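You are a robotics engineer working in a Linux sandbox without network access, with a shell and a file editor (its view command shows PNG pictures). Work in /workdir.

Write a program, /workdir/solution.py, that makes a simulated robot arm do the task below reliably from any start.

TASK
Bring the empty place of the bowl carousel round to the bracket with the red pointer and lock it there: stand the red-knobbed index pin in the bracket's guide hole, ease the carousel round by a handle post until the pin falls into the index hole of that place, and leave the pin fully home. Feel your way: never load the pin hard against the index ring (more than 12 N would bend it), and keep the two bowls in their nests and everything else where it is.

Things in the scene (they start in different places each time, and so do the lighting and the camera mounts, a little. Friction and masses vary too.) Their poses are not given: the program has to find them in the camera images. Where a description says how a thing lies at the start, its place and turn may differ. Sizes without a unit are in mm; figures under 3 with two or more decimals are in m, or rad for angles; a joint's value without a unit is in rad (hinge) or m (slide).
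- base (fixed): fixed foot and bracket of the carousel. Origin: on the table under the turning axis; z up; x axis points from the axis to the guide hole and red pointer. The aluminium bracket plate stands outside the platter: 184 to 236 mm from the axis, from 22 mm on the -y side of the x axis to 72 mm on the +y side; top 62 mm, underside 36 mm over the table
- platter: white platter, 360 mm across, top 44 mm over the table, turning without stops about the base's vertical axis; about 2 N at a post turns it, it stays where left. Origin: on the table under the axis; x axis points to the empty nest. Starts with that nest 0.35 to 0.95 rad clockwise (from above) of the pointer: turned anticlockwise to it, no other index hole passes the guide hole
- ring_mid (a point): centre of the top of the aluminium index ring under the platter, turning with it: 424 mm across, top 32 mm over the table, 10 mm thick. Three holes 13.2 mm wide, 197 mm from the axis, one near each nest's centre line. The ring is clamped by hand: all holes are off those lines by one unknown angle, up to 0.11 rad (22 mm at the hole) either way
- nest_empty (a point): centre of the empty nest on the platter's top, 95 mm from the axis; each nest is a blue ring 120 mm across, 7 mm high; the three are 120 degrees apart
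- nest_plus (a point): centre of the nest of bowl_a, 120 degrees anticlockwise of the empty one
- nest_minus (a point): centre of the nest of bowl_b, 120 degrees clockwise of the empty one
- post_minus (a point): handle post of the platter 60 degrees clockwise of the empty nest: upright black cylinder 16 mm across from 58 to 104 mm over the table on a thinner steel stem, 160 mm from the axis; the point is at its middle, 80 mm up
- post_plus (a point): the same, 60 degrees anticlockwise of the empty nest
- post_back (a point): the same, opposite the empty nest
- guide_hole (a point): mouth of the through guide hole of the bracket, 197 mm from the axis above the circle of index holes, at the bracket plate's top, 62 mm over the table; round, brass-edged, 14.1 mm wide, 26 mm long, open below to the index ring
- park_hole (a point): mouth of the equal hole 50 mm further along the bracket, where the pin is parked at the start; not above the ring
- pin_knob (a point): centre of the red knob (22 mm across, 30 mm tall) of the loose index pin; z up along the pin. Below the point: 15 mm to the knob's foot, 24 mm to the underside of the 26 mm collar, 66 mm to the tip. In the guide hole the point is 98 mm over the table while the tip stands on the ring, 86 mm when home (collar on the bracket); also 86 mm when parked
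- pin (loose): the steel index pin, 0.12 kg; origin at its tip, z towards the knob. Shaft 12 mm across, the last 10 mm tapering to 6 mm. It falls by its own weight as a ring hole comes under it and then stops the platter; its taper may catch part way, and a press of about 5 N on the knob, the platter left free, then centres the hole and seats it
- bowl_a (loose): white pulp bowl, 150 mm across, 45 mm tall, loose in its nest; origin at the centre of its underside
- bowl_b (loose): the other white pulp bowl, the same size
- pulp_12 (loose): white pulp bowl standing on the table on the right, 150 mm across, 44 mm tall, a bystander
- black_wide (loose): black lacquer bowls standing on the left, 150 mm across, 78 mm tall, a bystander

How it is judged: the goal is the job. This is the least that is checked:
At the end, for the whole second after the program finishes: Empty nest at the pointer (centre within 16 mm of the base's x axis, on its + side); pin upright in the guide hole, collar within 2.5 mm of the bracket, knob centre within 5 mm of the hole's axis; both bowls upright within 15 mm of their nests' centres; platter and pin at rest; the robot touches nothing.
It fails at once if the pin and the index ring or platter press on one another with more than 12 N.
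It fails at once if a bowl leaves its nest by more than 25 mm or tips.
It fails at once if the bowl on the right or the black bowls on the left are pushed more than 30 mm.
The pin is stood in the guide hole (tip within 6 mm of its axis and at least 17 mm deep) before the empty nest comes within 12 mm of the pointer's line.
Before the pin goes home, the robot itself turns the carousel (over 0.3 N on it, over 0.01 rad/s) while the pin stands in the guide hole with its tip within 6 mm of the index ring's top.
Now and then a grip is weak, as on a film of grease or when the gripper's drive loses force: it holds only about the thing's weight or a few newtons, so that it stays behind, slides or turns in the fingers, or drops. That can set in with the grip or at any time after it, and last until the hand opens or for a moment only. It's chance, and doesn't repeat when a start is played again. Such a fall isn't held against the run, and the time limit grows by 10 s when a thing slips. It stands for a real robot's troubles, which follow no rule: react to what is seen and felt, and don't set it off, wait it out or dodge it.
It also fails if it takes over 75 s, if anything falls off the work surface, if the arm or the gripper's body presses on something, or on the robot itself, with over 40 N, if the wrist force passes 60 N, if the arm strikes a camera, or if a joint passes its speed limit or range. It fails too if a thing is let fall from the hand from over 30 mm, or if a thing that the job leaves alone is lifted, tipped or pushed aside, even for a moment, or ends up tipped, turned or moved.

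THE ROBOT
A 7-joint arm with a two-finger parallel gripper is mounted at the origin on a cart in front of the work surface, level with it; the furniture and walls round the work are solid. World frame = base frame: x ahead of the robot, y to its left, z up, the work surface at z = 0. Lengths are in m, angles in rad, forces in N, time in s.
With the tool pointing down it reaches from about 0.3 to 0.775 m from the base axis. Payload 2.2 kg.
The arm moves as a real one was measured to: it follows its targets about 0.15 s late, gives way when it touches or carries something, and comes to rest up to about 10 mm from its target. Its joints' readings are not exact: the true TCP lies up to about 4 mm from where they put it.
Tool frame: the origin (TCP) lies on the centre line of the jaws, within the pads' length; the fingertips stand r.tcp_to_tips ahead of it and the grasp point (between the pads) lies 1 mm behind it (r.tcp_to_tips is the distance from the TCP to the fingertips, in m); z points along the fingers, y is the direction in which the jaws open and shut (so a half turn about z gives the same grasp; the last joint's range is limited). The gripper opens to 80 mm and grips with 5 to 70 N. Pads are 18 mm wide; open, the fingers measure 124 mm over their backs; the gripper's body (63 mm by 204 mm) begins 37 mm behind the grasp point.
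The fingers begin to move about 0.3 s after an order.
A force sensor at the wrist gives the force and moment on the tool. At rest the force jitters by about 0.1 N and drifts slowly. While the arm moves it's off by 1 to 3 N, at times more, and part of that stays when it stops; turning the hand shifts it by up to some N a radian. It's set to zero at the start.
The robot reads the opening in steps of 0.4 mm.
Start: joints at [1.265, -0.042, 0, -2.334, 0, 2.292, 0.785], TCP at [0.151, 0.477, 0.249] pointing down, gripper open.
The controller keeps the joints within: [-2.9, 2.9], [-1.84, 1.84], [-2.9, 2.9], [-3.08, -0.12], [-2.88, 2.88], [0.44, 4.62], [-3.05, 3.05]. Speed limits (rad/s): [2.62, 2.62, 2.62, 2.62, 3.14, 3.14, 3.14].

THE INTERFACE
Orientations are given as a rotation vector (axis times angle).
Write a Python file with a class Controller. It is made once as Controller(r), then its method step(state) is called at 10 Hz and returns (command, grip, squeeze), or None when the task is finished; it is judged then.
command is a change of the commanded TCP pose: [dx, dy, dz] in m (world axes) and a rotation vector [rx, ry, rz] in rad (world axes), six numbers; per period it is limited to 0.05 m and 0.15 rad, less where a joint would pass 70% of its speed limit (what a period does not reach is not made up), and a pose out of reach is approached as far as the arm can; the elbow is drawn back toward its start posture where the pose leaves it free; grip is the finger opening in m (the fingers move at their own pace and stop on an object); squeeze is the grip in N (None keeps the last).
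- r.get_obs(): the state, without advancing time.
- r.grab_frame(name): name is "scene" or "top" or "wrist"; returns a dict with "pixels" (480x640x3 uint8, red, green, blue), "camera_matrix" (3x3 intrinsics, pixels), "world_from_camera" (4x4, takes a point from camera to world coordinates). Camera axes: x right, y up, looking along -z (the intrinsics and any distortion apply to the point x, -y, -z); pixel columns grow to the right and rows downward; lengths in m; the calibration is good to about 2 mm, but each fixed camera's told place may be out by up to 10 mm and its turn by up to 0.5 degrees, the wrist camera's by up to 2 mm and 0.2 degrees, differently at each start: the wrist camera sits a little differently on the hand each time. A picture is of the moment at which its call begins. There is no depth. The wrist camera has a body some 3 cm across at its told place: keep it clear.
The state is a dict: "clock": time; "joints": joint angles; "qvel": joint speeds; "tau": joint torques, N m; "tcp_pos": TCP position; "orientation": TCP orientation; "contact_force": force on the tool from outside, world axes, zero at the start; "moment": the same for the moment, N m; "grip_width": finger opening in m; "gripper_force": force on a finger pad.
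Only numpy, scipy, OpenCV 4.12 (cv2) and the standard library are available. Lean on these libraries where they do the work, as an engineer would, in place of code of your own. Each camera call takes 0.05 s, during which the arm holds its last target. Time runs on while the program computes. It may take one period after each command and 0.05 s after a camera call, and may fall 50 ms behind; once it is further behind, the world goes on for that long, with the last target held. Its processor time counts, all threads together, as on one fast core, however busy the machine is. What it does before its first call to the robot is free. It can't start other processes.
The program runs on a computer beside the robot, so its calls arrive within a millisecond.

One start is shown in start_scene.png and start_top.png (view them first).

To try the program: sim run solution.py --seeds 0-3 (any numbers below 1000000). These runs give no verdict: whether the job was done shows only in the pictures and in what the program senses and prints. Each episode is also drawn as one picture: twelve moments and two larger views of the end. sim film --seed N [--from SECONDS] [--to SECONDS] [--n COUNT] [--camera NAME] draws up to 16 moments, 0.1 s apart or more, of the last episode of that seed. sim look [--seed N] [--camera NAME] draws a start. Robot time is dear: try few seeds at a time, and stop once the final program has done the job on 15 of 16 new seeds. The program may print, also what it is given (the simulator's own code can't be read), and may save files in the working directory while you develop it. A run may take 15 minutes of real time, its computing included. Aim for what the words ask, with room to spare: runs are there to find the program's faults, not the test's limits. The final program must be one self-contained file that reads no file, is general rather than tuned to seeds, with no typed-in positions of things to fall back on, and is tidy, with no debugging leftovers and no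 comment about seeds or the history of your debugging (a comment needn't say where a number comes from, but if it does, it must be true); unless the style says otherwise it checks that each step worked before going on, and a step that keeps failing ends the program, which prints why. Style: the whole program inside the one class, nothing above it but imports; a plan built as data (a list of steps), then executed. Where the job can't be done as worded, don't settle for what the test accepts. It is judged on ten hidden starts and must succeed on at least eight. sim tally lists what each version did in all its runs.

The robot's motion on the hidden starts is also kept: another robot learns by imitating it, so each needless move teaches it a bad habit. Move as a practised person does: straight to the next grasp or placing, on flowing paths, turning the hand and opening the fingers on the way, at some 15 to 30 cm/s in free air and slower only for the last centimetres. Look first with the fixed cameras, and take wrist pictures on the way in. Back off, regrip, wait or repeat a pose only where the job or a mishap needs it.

View /workdir/start_scene.png

View /workdir/start_top.png

```bash
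cd /workdir; ls -la; sim --help; sim run --help; sim look --help; sim film --help; nproc; python3 -V
```

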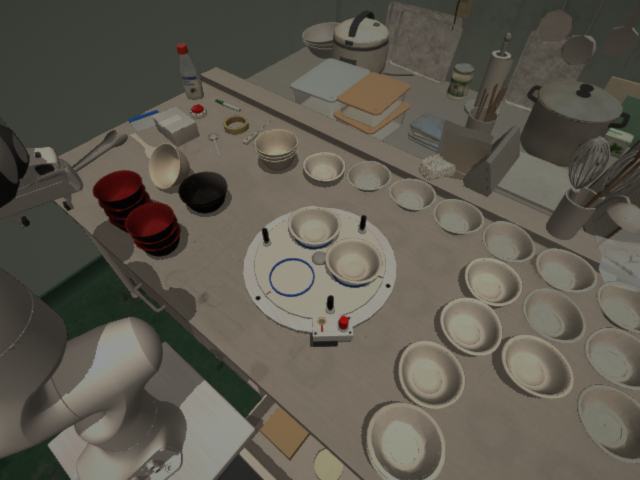

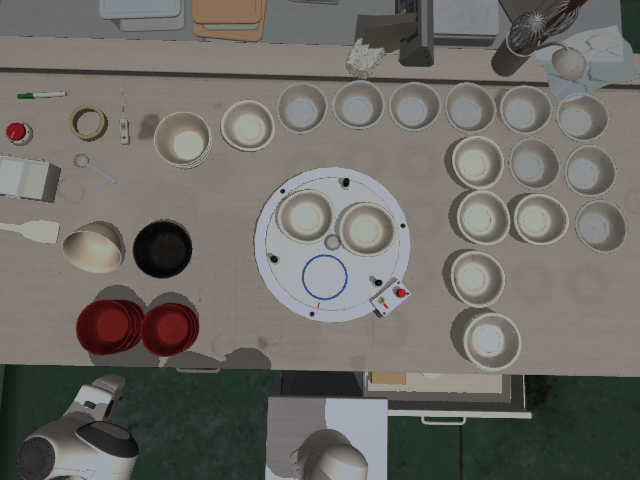

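```text
total 756
drwxr-xr-x  3 agent agent   4096 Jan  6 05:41 .
drwxr-xr-x 23 root  root    4096 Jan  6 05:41 ..
drwxr-xr-x  2 agent agent   4096 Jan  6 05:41 pics
-rw-r--r--  1 agent agent 359047 Jan  1  1970 start_scene.png
-rw-r--r--  1 agent agent 398382 Jan  1  1970 start_top.png
usage: sim [-h] {run,look,film,tally} ...

positional arguments:
  {run,look,film,tally}

options:
  -h, --help            show this help message and exit
usage: sim run [-h] [--seeds SEEDS] [--film] program

positional arguments:
  program

options:
  -h, --help     show this help message and exit
  --seeds SEEDS
  --film
usage: sim look [-h] [--seed SEED] [--camera CAMERA]

options:
  -h, --help       show this help message and exit
  --seed SEED
  --camera CAMERA
usage: sim film [-h] [--seed SEED] [--from START] [--to STOP] [--n N]
                [--camera CAMERA]

options:
  -h, --help       show this help message and exit
  --seed SEED
  --from START
  --to STOP
  --n N
  --camera CAMERA
4
Python 3.13.15
```

```bash
cd /workdir; mkdir -p dev; cat > dev/grab.py <<'E'
import numpy as np, pickle, time, os, glob
class Controller:
    def __init__(s,r):
        s.r=r
        print([a for a in dir(r) if not a.startswith('_')], r.tcp_to_tips)
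        d={n:r.grab_frame(n) for n in ('top','scene','wrist')}
        d['obs']=r.get_obs()
        k=len(glob.glob('/workdir/dev/g_*.pkl'))
        pickle.dump(d,open('/workdir/dev/g_%d.pkl'%k,'wb'))
        np.set_printoptions(precision=4,suppress=True)
        if k==0:
            print(d['obs'])
            for n in ('top','scene','wrist'):
                print(n,{a:b for a,b in d[n].items() if a!='pixels'})
    def step(s,st): return None
E
sim run dev/grab.py --seeds 0-0; ls dev pics
```

```text
seed 0: ran (1.45 s)
  peaks (forces smoothed over 0.04 s; joint_speed as a share of its limit): {'wrist_N': 0.04, 'joint_speed': 0.0}
  printed:
    ['Unreachable', 'get_obs', 'grab_frame', 'tcp_to_tips'] 0.008
    {'clock': 0.15, 'joints': array([ 1.2649, -0.0426,  0.0001, -2.3374,  0.    ,  2.2922,  0.7854]), 'qvel': array([ 0.0011,  0.0005, -0.0013,  0.0003,  0.0028,  0.0008,  0.0002]), 'tau': array([ -0.0007, -26.9929,  -0.0424,  21.3657,   0.4702,   2.466 ,
             0.0328]), 'tcp_pos': array([0.1502, 0.4756, 0.2483]), 'orientation': array([ 2.5327,  1.8563, -0.0031]), 'contact_force': array([-0.0216,  0.1132, -0.0969]), 'moment': array([ 0.0021, -0.0047, -0.0012]), 'gripper_force': 0.0, 'grip_width': 0.080514}
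    top {'camera_matrix': array([[506.0202,   0.    , 328.6009],
           [  0.    , 506.0202, 225.4064],
           [  0.    ,   0.    ,   1.    ]]), 'world_from_camera': array([[-0.0002,  0.9924, -0.1231,  0.4354],
           [-1.    ,  0.    ,  0.0016,  0.0402],
           [ 0.0016,  0.1231,  0.9924,  1.3856],
           [ 0.    ,  0.    ,  0.    ,  1.    ]])}
    scene {'camera_matrix': array([[377.0581,   0.    , 318.4238],
           [  0.    , 377.0581, 240.5759],
           [  0.    ,   0.    ,   1.    ]]), 'world_from_camera': array([[ 0.6654,  0.5883, -0.4596,  0.1028],
           [-0.7461,  0.5029, -0.4364, -0.4331],
           [-0.0256,  0.6333,  0.7735,  0.8606],
           [ 0.    ,  0.    ,  0.    ,  1.    ]])}
    wrist {'camera_matrix': array([[417.8346,   0.    , 313.9952],
           [  0.    , 417.8346, 239.9256],
           [  0.    ,   0.    ,   1.    ]]), 'world_from_camera': array([[ 0.9538,  0.283 ,  0.1011,  0.1536],
           [-0.3005,  0.8979,  0.3216,  0.5515],
           [ 0.0003, -0.3371,  0.9415,  0.3322],
           [ 0.    ,  0.    ,  0.    ,  1.    ]])}
1 run
dev:
g_0.pkl
grab.py

pics:
```

```bash
cd /workdir; sim run dev/grab.py --seeds 1-9 | grep -v Unreach | tail -5; ls pics dev; python3 -c "
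import pickle,cv2,numpy as np
ims=[]
for k in range(10):
    d=pickle.load(open('dev/g_%d.pkl'%k,'rb'))
    ims.append(cv2.resize(d['top']['pixels'][130:370,200:470,::-1],None,fx=1.5,fy=1.5))
    print(d['top']['world_from_camera'][:3,3],d['top']['camera_matrix'][[0,0,1],[0,2,2]],d['scene']['world_from_camera'][:3,3],d['wrist']['world_from_camera'][:3,3])
cv2.imwrite('dev/a.png',np.vstack([np.hstack(ims[:4]),np.hstack(ims[4:8]),np.hstack(ims[8:]*2)]))
d=pickle.load(open('dev/g_0.pkl','rb'))
cv2.imwrite('dev/b.png',np.hstack([d['wrist']['pixels'][:,:,::-1],cv2.resize(d['top']['pixels'][150:350,230:430,::-1],(480,480),interpolation=cv2.INTER_CUBIC)]))
"
```

View /workdir/dev/a.png

View /workdir/dev/b.png

```text
  printed:
seed 9: ran (1.45 s)
  peaks (forces smoothed over 0.04 s; joint_speed as a share of its limit): {'wrist_N': 0.04, 'joint_speed': 0.0}
  printed:
9 run
dev:
g_0.pkl
g_1.pkl
g_2.pkl
g_3.pkl
g_4.pkl
g_5.pkl
g_6.pkl
g_7.pkl
g_8.pkl
g_9.pkl
grab.py

pics:
[0.43543567 0.04024564 1.3855654 ] [506.02022661 328.60088896 225.40640137] [ 0.10284934 -0.43306222  0.86057894] [0.15361472 0.55154729 0.33216087]
[0.42004329 0.0216275  1.41124364] [506.02022661 328.60088896 225.40640137] [ 0.0969026  -0.43013928  0.86520523] [0.15361163 0.55154418 0.33216885]
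[0.43482816 0.02145039 1.40531671] [506.02022661 328.60088896 225.40640137] [ 0.10775712 -0.41755977  0.8697588 ] [0.15361366 0.55154621 0.3321635 ]
[0.43026479 0.03106498 1.37790567] [506.02022661 328.60088896 225.40640137] [ 0.12075091 -0.413509    0.85941724] [0.15361468 0.55154771 0.33216474]
[0.43327515 0.02869096 1.37275514] [506.02022661 328.60088896 225.40640137] [ 0.11381785 -0.40796254  0.88465112] [0.15361576 0.55154914 0.33216489]
[0.40895093 0.02815075 1.40393861] [506.02022661 328.60088896 225.40640137] [ 0.11166088 -0.40287392  0.86018176] [0.15361153 0.55154376 0.33216642]
[0.41496224 0.0104256  1.40769801] [506.02022661 328.60088896 225.40640137] [ 0.12151711 -0.40182085  0.88535973] [0.15361455 0.55154749 0.33216433]
[0.43057914 0.03787661 1.3756625 ] [506.02022661 328.60088896 225.40640137] [ 0.08784854 -0.42309127  0.85501645] [0.15361596 0.55154978 0.33216807]
[0.40773419 0.03269561 1.39972114] [506.02022661 328.60088896 225.40640137] [ 0.09027901 -0.41120765  0.87805624] [0.15361143 0.55154401 0.33216965]
[0.40908466 0.02559329 1.40372948] [506.02022661 328.60088896 225.40640137] [ 0.0969393  -0.39871393  0.85925506] [0.15361346 0.55154619 0.3321655 ]
```

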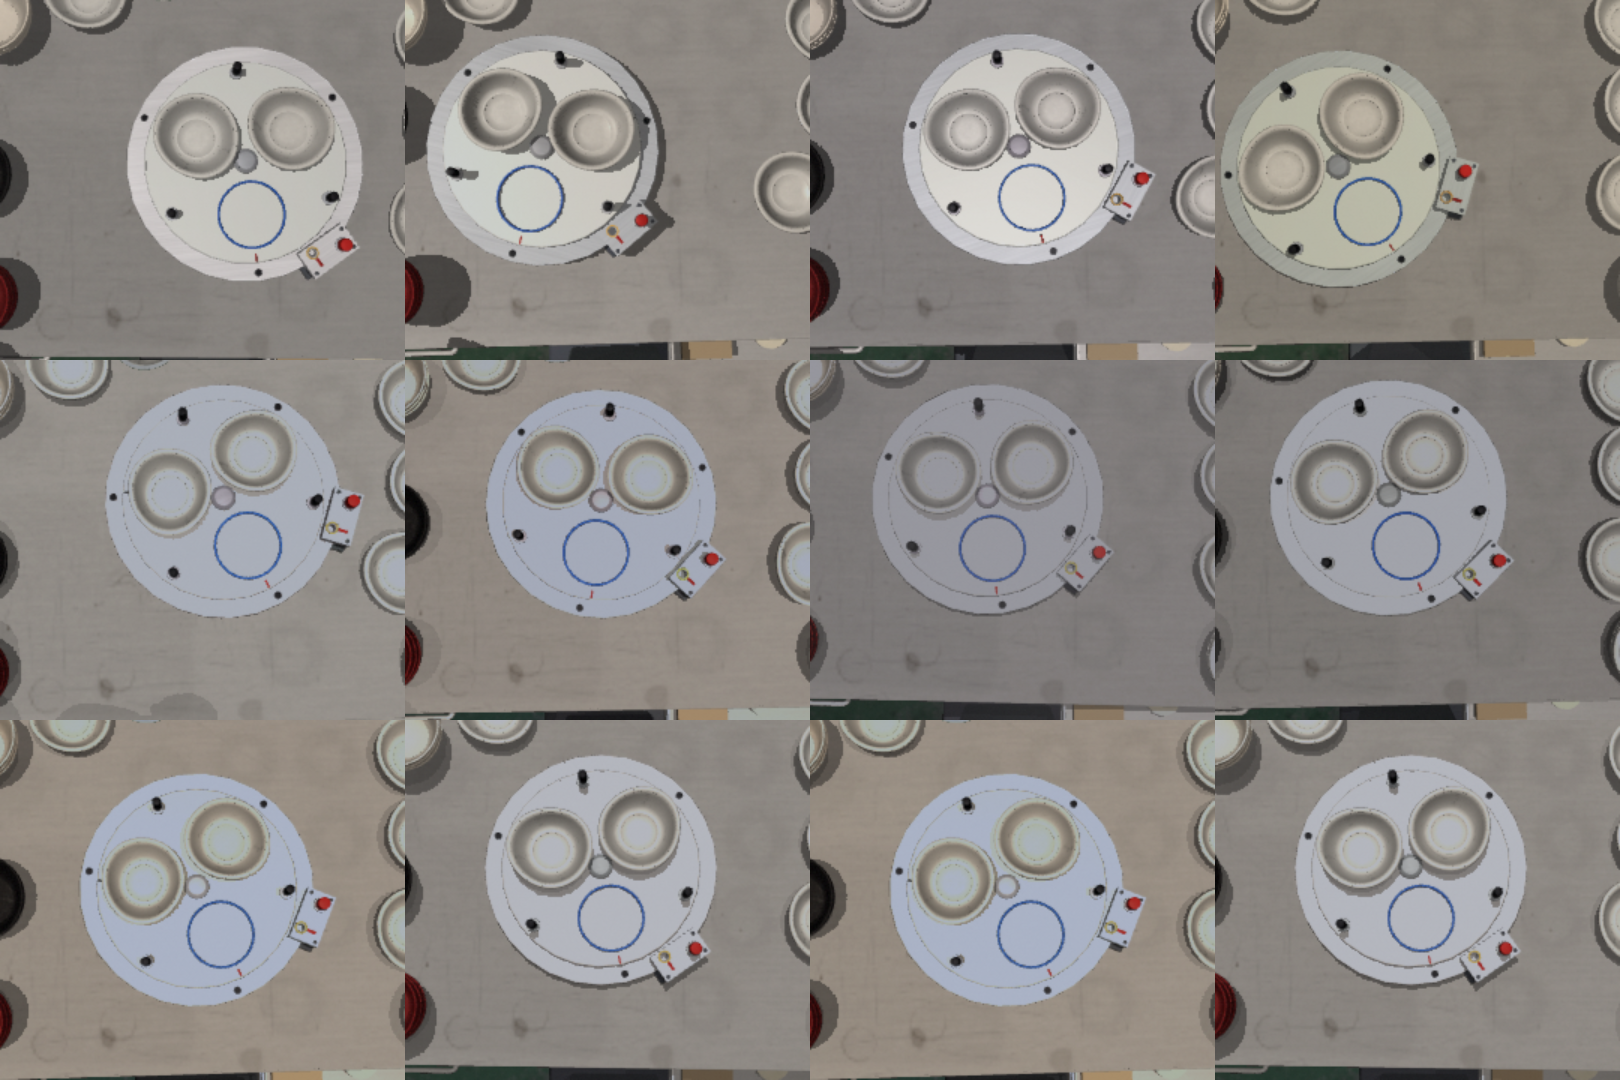

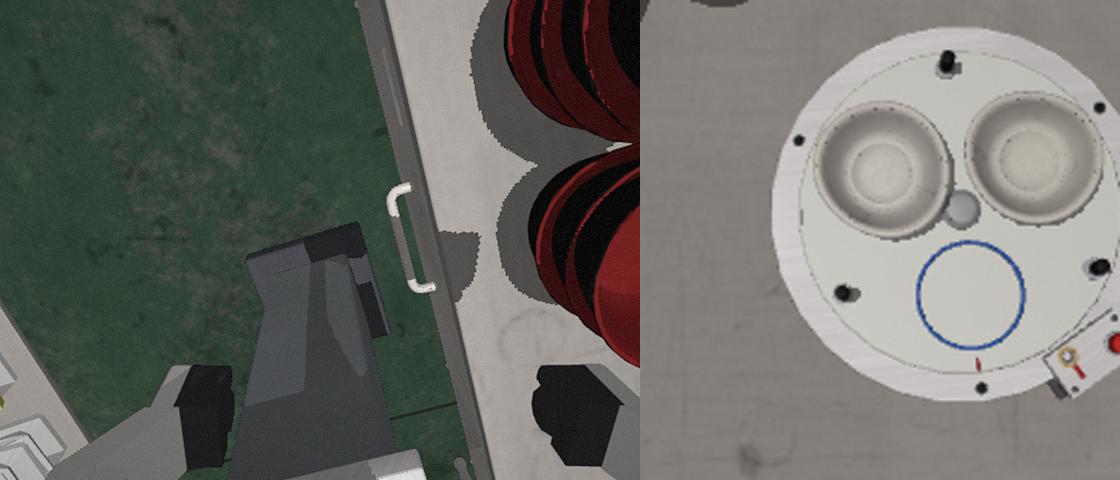

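```bash
cd /workdir; cat > dev/top.py <<'E'
import pickle,cv2,numpy as np
from scipy.spatial.transform import Rotation as R
np.set_printoptions(precision=4,suppress=True,linewidth=160)
ims=[];ims2=[]
for k in range(10):
    d=pickle.load(open('dev/g_%d.pkl'%k,'rb'))
    o=d['obs'];T=np.eye(4);T[:3,:3]=R.from_rotvec(o['orientation']).as_matrix();T[:3,3]=o['tcp_pos']
    print(o['tcp_pos'],o['joints'],(np.linalg.inv(T)@d['wrist']['world_from_camera'])[:3,3])
    p=d['top']['pixels'].astype(np.float32)+1
    r,g,b=p[...,0],p[...,1],p[...,2]
    red=(r-np.maximum(g,b))/r; blue=(b-r)/b
    ims.append(np.clip(np.dstack([blue,0*r,red])*400,0,255).astype(np.uint8)[100:380,140:500])
    ims2.append(cv2.resize(d['scene']['pixels'][190:370,220:440,::-1],None,fx=1.6,fy=1.6,interpolation=cv2.INTER_CUBIC))
print((np.linalg.inv(T)@d['wrist']['world_from_camera']))
cv2.imwrite('dev/a.png',np.vstack([np.hstack(ims[:5]),np.hstack(ims[5:])]))
cv2.imwrite('dev/b.png',np.vstack([np.hstack(ims2[:5]),np.hstack(ims2[5:])]))
E
python3 dev/top.py
```

View /workdir/dev/a.png

View /workdir/dev/b.png

```text
[0.1502 0.4756 0.2483] [ 1.2649 -0.0426  0.0001 -2.3374  0.      2.2922  0.7854] [ 0.0732 -0.0196 -0.0841]
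[0.1501 0.4756 0.2483] [ 1.2649 -0.0426  0.0001 -2.3374 -0.      2.2922  0.7854] [ 0.0732 -0.0195 -0.0841]
[0.1502 0.4756 0.2483] [ 1.2649 -0.0426  0.0001 -2.3374  0.      2.2922  0.7854] [ 0.0732 -0.0196 -0.0841]
[0.1502 0.4756 0.2483] [ 1.2649 -0.0426  0.0001 -2.3374 -0.      2.2922  0.7854] [ 0.0732 -0.0196 -0.0841]
[0.1502 0.4756 0.2483] [ 1.2649 -0.0426  0.0001 -2.3374  0.      2.2922  0.7854] [ 0.0732 -0.0196 -0.0841]
[0.1502 0.4756 0.2483] [ 1.2649 -0.0427  0.0001 -2.3374 -0.      2.2922  0.7854] [ 0.0732 -0.0196 -0.0841]
[0.1502 0.4756 0.2483] [ 1.2649 -0.0427  0.0001 -2.3374  0.      2.2922  0.7854] [ 0.0732 -0.0196 -0.0841]
[0.1502 0.4756 0.2483] [ 1.2649 -0.0427  0.0001 -2.3374  0.      2.2922  0.7854] [ 0.0732 -0.0196 -0.0841]
[0.1502 0.4756 0.2483] [ 1.2649 -0.0427  0.0001 -2.3374 -0.      2.2922  0.7854] [ 0.0732 -0.0196 -0.0841]
[0.1501 0.4756 0.2483] [ 1.2649 -0.0426  0.0001 -2.3374  0.      2.2922  0.7854] [ 0.0732 -0.0195 -0.0841]
[[ 0.0006  0.9423  0.3348  0.0732]
 [ 1.     -0.0005 -0.0004 -0.0195]
 [-0.0003  0.3348 -0.9423 -0.0841]
 [ 0.      0.      0.      1.    ]]
```

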